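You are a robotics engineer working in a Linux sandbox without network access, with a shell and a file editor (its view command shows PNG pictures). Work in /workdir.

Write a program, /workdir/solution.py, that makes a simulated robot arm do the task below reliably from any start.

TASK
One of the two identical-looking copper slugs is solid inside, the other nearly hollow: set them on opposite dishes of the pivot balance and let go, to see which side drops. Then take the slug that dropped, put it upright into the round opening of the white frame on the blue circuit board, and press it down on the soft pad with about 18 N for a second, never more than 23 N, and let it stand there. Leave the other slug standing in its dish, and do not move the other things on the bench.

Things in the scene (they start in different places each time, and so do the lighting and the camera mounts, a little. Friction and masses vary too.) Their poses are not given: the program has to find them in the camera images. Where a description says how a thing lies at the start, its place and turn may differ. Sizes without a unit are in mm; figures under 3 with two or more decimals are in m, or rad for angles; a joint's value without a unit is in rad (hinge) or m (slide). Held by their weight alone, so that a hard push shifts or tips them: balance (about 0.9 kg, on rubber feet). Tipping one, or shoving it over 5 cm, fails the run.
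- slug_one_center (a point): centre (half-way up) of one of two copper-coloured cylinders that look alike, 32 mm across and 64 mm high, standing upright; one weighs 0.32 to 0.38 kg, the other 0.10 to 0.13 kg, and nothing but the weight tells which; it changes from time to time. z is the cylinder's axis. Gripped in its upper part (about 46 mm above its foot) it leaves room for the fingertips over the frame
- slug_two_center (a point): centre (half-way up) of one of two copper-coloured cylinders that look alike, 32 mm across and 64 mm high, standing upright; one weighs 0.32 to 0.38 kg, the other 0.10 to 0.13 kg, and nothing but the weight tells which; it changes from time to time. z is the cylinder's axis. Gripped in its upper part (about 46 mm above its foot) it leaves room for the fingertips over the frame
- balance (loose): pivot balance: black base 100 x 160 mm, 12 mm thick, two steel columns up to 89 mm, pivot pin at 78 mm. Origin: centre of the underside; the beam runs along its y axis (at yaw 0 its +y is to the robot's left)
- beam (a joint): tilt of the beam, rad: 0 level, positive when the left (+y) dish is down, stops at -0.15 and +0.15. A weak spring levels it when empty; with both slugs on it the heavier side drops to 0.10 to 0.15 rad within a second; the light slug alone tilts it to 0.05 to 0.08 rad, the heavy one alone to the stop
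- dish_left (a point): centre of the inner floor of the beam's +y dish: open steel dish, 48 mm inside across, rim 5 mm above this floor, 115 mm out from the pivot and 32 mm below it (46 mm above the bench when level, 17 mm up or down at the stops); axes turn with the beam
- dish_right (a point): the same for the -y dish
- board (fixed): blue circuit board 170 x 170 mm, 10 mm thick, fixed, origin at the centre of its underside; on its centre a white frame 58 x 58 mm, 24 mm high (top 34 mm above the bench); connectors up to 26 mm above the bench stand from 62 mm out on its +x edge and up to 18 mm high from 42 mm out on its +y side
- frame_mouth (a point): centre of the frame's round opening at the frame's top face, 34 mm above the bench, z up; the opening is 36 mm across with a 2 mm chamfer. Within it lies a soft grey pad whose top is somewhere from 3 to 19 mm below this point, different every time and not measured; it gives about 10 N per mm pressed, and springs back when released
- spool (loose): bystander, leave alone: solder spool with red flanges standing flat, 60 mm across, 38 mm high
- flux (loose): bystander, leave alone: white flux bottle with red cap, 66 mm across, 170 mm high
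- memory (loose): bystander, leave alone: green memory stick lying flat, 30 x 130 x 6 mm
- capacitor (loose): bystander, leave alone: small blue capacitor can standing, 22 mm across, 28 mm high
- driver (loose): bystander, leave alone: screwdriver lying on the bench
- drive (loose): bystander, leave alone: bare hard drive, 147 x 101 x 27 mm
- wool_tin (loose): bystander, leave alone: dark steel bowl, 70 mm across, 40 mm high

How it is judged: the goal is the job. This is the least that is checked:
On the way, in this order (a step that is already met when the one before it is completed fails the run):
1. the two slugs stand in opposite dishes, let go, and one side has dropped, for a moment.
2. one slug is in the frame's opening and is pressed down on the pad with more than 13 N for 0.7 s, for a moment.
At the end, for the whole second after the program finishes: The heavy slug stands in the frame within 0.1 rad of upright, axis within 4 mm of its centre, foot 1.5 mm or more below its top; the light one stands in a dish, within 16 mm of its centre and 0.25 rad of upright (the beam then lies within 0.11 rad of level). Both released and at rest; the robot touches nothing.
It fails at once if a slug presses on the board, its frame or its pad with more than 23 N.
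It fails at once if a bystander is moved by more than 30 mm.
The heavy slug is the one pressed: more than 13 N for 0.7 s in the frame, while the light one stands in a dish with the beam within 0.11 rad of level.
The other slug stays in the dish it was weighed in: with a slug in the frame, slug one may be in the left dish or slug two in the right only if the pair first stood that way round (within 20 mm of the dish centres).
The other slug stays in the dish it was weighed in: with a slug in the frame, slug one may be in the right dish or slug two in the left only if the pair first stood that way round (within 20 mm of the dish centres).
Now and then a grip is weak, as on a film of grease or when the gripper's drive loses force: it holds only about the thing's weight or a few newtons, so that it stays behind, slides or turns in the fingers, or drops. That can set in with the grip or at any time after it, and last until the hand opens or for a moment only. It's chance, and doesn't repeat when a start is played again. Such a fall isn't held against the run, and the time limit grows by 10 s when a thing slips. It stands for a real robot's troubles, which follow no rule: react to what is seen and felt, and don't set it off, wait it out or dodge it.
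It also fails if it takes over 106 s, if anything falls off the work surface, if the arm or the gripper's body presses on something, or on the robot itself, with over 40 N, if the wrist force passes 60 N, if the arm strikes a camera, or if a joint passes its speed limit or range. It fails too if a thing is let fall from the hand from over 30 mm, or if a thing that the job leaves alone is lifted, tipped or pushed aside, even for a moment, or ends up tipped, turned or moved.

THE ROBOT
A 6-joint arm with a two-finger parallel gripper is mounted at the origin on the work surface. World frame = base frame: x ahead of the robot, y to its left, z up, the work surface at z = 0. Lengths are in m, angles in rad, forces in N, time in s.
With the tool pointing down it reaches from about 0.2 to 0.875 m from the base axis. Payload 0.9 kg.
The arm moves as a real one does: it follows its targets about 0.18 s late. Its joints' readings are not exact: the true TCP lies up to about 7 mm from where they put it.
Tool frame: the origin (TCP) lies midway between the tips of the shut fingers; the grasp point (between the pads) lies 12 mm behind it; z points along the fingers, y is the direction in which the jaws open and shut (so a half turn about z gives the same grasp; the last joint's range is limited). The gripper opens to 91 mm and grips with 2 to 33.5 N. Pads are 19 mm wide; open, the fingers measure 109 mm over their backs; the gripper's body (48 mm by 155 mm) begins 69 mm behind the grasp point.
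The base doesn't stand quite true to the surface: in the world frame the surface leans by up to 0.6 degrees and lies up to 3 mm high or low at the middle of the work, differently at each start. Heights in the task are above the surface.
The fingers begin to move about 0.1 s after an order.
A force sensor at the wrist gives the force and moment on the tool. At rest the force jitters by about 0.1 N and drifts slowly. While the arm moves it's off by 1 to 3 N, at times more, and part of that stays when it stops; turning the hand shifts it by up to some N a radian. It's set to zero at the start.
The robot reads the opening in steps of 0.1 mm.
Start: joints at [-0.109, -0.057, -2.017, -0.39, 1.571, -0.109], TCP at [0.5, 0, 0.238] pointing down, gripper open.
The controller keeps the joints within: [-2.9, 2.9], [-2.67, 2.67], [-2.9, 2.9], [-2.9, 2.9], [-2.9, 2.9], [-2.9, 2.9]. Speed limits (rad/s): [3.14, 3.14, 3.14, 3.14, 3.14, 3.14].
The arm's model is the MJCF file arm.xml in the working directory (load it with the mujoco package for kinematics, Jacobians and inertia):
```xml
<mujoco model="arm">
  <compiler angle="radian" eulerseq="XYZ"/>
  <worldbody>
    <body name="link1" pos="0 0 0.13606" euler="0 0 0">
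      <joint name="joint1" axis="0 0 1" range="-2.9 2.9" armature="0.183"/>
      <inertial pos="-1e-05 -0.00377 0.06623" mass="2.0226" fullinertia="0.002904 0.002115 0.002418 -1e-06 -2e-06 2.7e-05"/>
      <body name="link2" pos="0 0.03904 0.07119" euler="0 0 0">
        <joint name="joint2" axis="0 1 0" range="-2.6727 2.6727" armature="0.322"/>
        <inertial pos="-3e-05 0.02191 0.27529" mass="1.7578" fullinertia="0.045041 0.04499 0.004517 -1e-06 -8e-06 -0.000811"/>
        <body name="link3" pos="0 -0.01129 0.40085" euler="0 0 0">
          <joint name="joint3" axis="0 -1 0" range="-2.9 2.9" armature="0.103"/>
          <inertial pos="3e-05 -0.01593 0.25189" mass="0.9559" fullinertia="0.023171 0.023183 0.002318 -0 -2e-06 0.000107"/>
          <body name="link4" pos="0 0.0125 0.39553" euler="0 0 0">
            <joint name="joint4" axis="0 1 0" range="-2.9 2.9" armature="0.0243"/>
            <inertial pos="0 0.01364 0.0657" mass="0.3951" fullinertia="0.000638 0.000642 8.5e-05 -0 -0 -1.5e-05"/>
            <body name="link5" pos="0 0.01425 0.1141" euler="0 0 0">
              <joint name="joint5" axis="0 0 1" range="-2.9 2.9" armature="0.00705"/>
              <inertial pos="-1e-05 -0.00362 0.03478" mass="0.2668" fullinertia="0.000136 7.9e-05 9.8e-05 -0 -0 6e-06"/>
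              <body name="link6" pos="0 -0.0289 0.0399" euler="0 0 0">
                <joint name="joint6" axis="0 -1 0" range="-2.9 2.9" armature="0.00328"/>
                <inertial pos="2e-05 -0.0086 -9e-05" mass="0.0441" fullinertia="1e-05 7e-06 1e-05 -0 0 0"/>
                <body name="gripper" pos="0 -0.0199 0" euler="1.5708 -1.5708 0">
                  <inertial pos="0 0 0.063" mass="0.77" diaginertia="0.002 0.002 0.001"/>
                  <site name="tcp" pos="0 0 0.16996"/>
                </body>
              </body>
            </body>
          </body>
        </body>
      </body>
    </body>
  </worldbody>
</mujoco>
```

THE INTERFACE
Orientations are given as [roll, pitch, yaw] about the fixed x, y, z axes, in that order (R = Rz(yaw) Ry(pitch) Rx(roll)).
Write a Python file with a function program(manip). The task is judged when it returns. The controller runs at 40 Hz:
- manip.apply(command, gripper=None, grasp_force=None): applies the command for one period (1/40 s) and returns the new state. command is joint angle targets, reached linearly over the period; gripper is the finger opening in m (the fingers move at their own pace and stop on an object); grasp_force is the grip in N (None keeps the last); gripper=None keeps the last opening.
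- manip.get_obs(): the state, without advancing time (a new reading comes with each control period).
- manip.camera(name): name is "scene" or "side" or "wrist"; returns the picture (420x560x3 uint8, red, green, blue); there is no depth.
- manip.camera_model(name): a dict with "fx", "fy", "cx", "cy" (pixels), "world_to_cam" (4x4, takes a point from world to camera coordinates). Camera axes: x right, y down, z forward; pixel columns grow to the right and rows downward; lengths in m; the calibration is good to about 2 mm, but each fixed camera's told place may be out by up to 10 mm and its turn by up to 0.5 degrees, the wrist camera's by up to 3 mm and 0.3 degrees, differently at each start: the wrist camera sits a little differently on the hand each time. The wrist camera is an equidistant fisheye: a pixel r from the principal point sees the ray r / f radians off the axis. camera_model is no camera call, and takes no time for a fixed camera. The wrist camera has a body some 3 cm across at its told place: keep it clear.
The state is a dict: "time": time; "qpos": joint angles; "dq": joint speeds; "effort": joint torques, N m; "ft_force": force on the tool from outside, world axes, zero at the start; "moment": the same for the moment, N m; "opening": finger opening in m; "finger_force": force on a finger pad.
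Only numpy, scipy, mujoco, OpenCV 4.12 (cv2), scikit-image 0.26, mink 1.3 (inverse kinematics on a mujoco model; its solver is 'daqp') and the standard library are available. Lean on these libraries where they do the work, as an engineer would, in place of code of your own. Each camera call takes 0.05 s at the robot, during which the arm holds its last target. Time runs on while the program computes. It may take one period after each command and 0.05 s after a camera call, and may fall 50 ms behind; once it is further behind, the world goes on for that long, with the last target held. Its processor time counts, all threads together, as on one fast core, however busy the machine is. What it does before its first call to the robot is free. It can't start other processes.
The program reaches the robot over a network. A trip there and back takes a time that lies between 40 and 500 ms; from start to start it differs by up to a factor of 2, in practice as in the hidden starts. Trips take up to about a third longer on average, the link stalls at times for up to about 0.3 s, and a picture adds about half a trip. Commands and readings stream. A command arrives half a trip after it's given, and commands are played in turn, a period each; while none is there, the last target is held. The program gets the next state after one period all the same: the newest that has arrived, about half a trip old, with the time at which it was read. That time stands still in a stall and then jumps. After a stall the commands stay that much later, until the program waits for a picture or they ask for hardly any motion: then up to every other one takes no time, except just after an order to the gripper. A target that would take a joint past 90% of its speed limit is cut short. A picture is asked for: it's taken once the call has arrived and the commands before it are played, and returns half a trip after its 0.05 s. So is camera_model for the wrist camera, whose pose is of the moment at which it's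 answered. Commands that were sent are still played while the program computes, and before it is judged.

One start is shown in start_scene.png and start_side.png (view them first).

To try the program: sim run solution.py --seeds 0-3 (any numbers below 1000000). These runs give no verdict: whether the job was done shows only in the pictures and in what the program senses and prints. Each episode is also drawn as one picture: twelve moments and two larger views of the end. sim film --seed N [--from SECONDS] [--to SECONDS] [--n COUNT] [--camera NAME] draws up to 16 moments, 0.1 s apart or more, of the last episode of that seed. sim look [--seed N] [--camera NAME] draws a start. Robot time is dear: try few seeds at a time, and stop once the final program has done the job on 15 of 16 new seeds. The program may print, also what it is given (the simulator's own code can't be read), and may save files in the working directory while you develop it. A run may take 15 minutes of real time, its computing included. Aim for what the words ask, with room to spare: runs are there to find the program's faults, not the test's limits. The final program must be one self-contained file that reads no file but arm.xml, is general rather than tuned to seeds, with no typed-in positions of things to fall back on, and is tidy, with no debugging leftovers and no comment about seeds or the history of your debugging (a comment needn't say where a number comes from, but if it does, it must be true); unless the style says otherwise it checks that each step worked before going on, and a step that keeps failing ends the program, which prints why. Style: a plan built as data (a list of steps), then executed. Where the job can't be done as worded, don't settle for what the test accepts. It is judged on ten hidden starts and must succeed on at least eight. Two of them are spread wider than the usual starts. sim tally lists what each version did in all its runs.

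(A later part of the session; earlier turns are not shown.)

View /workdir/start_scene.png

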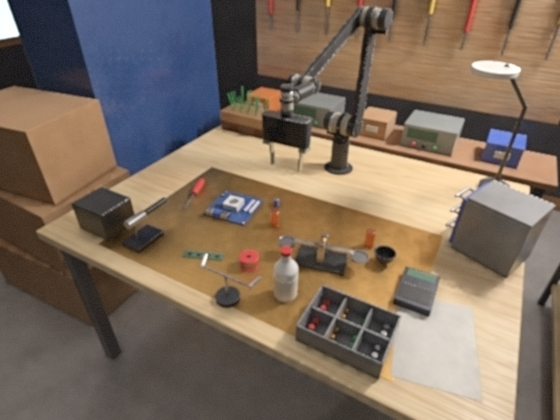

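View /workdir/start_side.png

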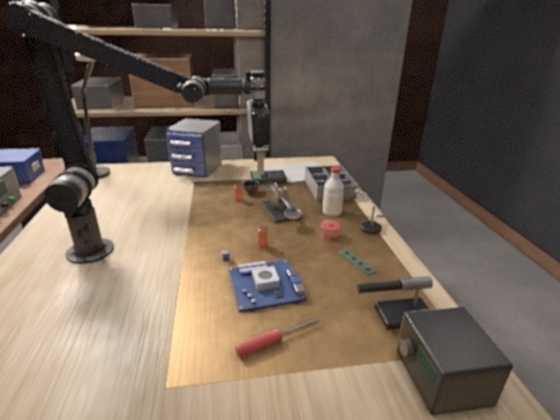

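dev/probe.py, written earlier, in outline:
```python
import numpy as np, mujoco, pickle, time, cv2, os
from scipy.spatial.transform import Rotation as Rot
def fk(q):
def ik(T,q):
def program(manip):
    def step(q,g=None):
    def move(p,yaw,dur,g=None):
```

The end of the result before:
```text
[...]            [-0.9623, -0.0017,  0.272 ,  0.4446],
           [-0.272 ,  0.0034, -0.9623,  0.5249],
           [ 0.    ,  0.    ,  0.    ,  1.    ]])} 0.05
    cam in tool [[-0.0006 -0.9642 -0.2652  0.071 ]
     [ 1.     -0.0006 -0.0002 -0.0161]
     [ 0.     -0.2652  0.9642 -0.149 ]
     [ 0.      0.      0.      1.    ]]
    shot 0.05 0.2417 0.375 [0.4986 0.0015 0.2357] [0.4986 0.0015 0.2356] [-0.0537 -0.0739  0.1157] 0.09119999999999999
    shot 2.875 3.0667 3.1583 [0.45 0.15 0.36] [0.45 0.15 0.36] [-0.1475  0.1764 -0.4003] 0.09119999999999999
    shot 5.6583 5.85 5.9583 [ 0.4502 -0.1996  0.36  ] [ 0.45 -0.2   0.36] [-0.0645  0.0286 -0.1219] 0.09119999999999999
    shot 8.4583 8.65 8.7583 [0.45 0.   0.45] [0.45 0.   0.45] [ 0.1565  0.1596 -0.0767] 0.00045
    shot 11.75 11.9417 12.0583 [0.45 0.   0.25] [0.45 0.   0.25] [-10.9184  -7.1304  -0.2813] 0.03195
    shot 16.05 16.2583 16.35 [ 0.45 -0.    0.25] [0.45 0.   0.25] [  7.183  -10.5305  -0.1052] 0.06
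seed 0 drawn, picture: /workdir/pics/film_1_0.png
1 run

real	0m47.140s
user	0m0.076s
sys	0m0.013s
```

```bash
cd /workdir; cat > dev/v1.py <<'EOF'
import pickle,cv2,numpy as np,sys
sys.path.insert(0,'dev')
from probe import fk
np.set_printoptions(precision=4,suppress=True,linewidth=150)
log,shots=pickle.load(open('data/probe.pkl','rb'))
ims=[s[0][...,::-1] for s in shots]
cv2.imwrite('data/v.png',np.vstack([np.hstack(ims[:3]),np.hstack(ims[3:])]))
for im,o,cm in shots:
    print((np.linalg.inv(fk(o['qpos']))@np.linalg.inv(cm['world_to_cam']))[:3].ravel())
for i,(q,o) in enumerate(log[:110]):
    if i%3==0: print(i,round(o['time'],3),fk(q)[:3,3],fk(o['qpos'])[:3,3],o['ft_force'],o['moment'])
for i,(q,o) in enumerate(log[200:250]):
    if i%2==0: print(i,round(o['time'],3),o['opening'],o['finger_force'])
EOF
python dev/v1.py
```

View /workdir/data/v.png

```text
[-0.0006 -0.9642 -0.2652  0.071   1.     -0.0006 -0.0002 -0.0161  0.     -0.2652  0.9642 -0.149 ]
[-0.0006 -0.9642 -0.2652  0.071   1.     -0.0006 -0.0002 -0.0161  0.     -0.2652  0.9642 -0.149 ]
[-0.0007 -0.9642 -0.2652  0.071   1.     -0.0007 -0.0002 -0.0161  0.     -0.2652  0.9642 -0.149 ]
[-0.0006 -0.9642 -0.2652  0.071   1.     -0.0006 -0.0002 -0.0161  0.     -0.2652  0.9642 -0.149 ]
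[-0.0006 -0.9642 -0.2652  0.071   1.     -0.0006 -0.0002 -0.0161  0.     -0.2652  0.9642 -0.149 ]
[-0.0006 -0.9642 -0.2653  0.071   1.     -0.0006 -0.0002 -0.0161  0.     -0.2653  0.9642 -0.149 ]
0 0.4 [0.4986 0.0015 0.2356] [0.4986 0.0015 0.2356] [-0.064  -0.1223  0.1298] [-0.0087  0.0016  0.0025]
3 0.475 [0.4985 0.0019 0.236 ] [0.4986 0.0015 0.2356] [-0.0769 -0.2271 -0.0692] [-0.0024 -0.0023  0.0058]
6 0.542 [0.498  0.0034 0.2373] [0.4986 0.0015 0.2356] [-0.1085 -0.1699  0.0168] [-0.0128  0.0029  0.0026]
9 0.625 [0.4969 0.0067 0.24  ] [0.4986 0.0015 0.2356] [-0.0997 -0.21    0.0123] [-0.0123 -0.006   0.0039]
12 0.692 [0.4951 0.0121 0.2445] [0.4983 0.0016 0.2355] [-0.2873 -0.0717  0.0059] [ 0.0051  0.0043 -0.0019]
15 0.775 [0.4927 0.0196 0.2508] [0.4974 0.002  0.2355] [-0.2981  0.1073 -0.1283] [-0.0004 -0.0063  0.0014]
18 0.85 [0.4896 0.0291 0.2587] [0.4961 0.004  0.2371] [ 0.2401 -0.738  -0.2479] [-0.0387 -0.0104 -0.0006]
21 0.925 [0.4859 0.0403 0.2682] [0.4948 0.0089 0.2411] [ 0.099  -0.4585 -0.8025] [-0.027  -0.0125  0.0025]
24 1.0 [0.4818 0.0529 0.2787] [0.4931 0.0156 0.247 ] [ 0.1692 -0.0979 -0.6821] [-0.0213 -0.0024  0.0065]
27 1.075 [0.4773 0.0665 0.2901] [0.4907 0.0243 0.2545] [-0.1223  0.185  -0.1728] [-0.0258  0.0041 -0.002 ]
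30 1.142 [0.4728 0.0804 0.3017] [0.4881 0.0334 0.2622] [ 0.1574  0.1539 -0.1996] [-0.0092 -0.0005 -0.0039]
33 1.225 [0.4683 0.0941 0.3132] [0.4841 0.0463 0.273 ] [ 0.2437 -0.2153 -0.2551] [-0.0278 -0.0035 -0.0016]
36 1.3 [0.464  0.1071 0.3241] [0.4802 0.059  0.2836] [-0.8295 -0.1418 -0.2198] [0.0043 0.0112 0.0087]
39 1.367 [0.4602 0.1188 0.3339] [0.4764 0.0709 0.2936] [-0.1845  1.1138 -0.6195] [ 0.0026 -0.0006 -0.0017]
42 1.45 [0.4569 0.1289 0.3424] [0.4716 0.086  0.3061] [-0.0872 -0.6767 -0.1262] [-0.0128 -0.0005 -0.0024]
45 1.525 [0.4542 0.1371 0.3492] [0.4672 0.0999 0.317 ] [-0.4423  0.325   0.3834] [-0.0037  0.0053  0.0011]
48 1.6 [0.4522 0.1432 0.3543] [0.463  0.1134 0.3272] [-0.0747  0.7938  0.1786] [0.0092 0.0067 0.0012]
51 1.675 [0.4509 0.1471 0.3576] [0.4593 0.1241 0.3363] [-0.443   0.1391  0.1533] [0.0177 0.0177 0.0069]
54 1.75 [0.4502 0.1492 0.3594] [0.4562 0.1329 0.344 ] [-0.1128  0.8312 -0.1944] [0.0222 0.0166 0.0063]
57 1.825 [0.45   0.1499 0.36  ] [0.4539 0.1395 0.3499] [-0.0114  0.3727  0.3626] [ 0.0135  0.0008 -0.0017]
60 1.892 [0.45 0.15 0.36] [0.4523 0.1438 0.3538] [0.2898 0.4902 0.1859] [0.0284 0.0108 0.0087]
63 1.975 [0.45 0.15 0.36] [0.4511 0.1472 0.357 ] [-0.0026  0.2913  0.1023] [ 0.0247  0.0075 -0.0094]
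66 2.05 [0.45 0.15 0.36] [0.4505 0.1487 0.3584] [ 0.161   0.3408 -0.1795] [0.0082 0.0079 0.0018]
69 2.117 [0.45 0.15 0.36] [0.4502 0.1494 0.3591] [-0.3015  0.2173 -0.2264] [0.0044 0.0017 0.0042]
72 2.192 [0.45 0.15 0.36] [0.4501 0.1496 0.3594] [-0.1989  0.2159 -0.4575] [ 0.006   0.0014 -0.0094]
75 2.275 [0.45 0.15 0.36] [0.45   0.1498 0.3596] [-0.2814  0.3688 -0.3351] [0.0067 0.0103 0.0018]
78 2.35 [0.45 0.15 0.36] [0.45   0.1498 0.3597] [-0.2087  0.1861 -0.3444] [0.0076 0.0078 0.0063]
81 2.417 [0.45 0.15 0.36] [0.45   0.1498 0.3598] [-0.2672  0.2098 -0.547 ] [0.0019 0.0111 0.0021]
84 2.5 [0.45 0.15 0.36] [0.45   0.1499 0.3599] [-0.2702  0.1998 -0.3719] [0.0038 0.0077 0.0038]
87 2.575 [0.45 0.15 0.36] [0.45   0.1499 0.3599] [-0.1731  0.1648 -0.4021] [-0.0006  0.0038  0.0015]
90 2.642 [0.45 0.15 0.36] [0.45   0.1499 0.3599] [-0.153   0.2377 -0.4869] [-0.0076 -0.0018 -0.0024]
93 2.717 [0.45 0.15 0.36] [0.45 0.15 0.36] [-0.1577  0.3183 -0.455 ] [0.0004 0.0047 0.0028]
96 2.8 [0.45 0.15 0.36] [0.45 0.15 0.36] [-0.0867  0.1806 -0.4402] [-0.0015  0.0062  0.0066]
99 2.875 [0.45 0.15 0.36] [0.45 0.15 0.36] [-0.1489  0.1443 -0.4978] [-0.0005  0.0099  0.0088]
102 3.233 [0.45   0.1496 0.36  ] [0.45 0.15 0.36] [-0.1383  0.1366 -0.5675] [ 0.0046 -0.0007  0.0028]
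105 3.3 [0.45  0.147 0.36 ] [0.45 0.15 0.36] [-0.0823  0.1981 -0.4508] [-0.0058 -0.002   0.0061]
108 3.383 [0.45   0.1407 0.36  ] [0.45 0.15 0.36] [-0.1097  0.1867 -0.5428] [-0.0041 -0.0096  0.0028]
0 5.983 0.09119999999999999 0.0
2 6.025 0.09119999999999999 0.0
4 6.083 0.09119999999999999 0.0
6 6.125 0.09119999999999999 0.0
8 6.183 0.08954999999999999 0.0
10 6.225 0.0852 0.0
12 6.275 0.07859999999999999 0.0
14 6.333 0.0702 0.0
16 6.383 0.06284999999999999 0.0
18 6.433 0.055499999999999994 0.0
20 6.483 0.047999999999999994 0.0
22 6.533 0.040499999999999994 0.0
24 6.575 0.03435 0.0
26 6.625 0.02685 0.0
28 6.675 0.0195 0.0
30 6.733 0.010799999999999999 0.0
32 6.783 0.0042 0.0
34 6.833 0.0014999999999999998 0.0
36 6.875 0.0006 0.0
38 6.925 0.00045 0.0
40 6.983 0.00045 0.0
42 7.033 0.00045 0.0
44 7.083 0.00045 0.0
46 7.125 0.00045 0.0
48 7.175 0.00045 0.0
```

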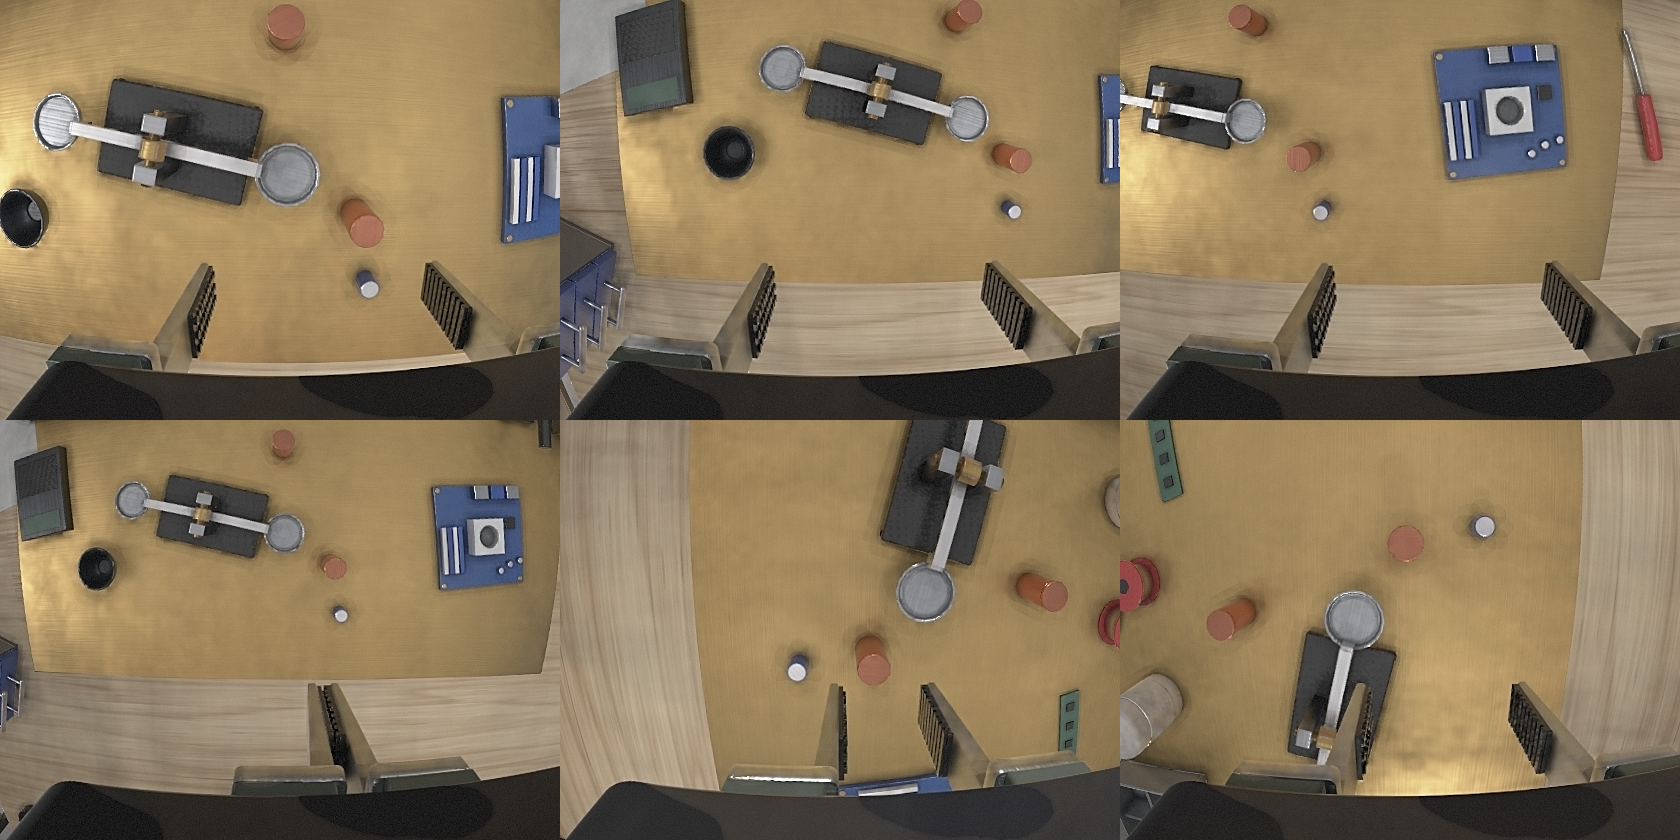

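```bash
cd /workdir; python -c "
import cv2,numpy as np,pickle
log,shots=pickle.load(open('data/probe.pkl','rb'))
z=lambda im,x,y,w,h,s:cv2.resize(im[y:y+h,x:x+w],None,fx=s,fy=s,interpolation=cv2.INTER_CUBIC)
a=z(cv2.imread('looks/wrist_0.png'),20,70,400,200,4)
b=z(cv2.imread('looks/wrist_2.png'),360,0,200,200,4)
c=z(shots[4][0][...,::-1],300,10,200,200,4)
cv2.imwrite('data/v.png',np.vstack([a,np.hstack([b,c])]))
"
mkdir -p looks; for s in $(seq 12 47); do p=$(sim look --seed $s --camera wrist | awk '{print $2}'); mv $p looks/wrist_$s.png; done
python -c "
import cv2,numpy as np
ims=[cv2.resize(cv2.imread(f'looks/wrist_{s}.png'),None,fx=.6,fy=.6,interpolation=cv2.INTER_AREA) for s in range(12,48)]
cv2.imwrite('looks/all2.png',np.vstack([np.hstack(ims[i*6:i*6+6]) for i in range(6)]))"
```

View /workdir/data/v.png

View /workdir/looks/all2.png

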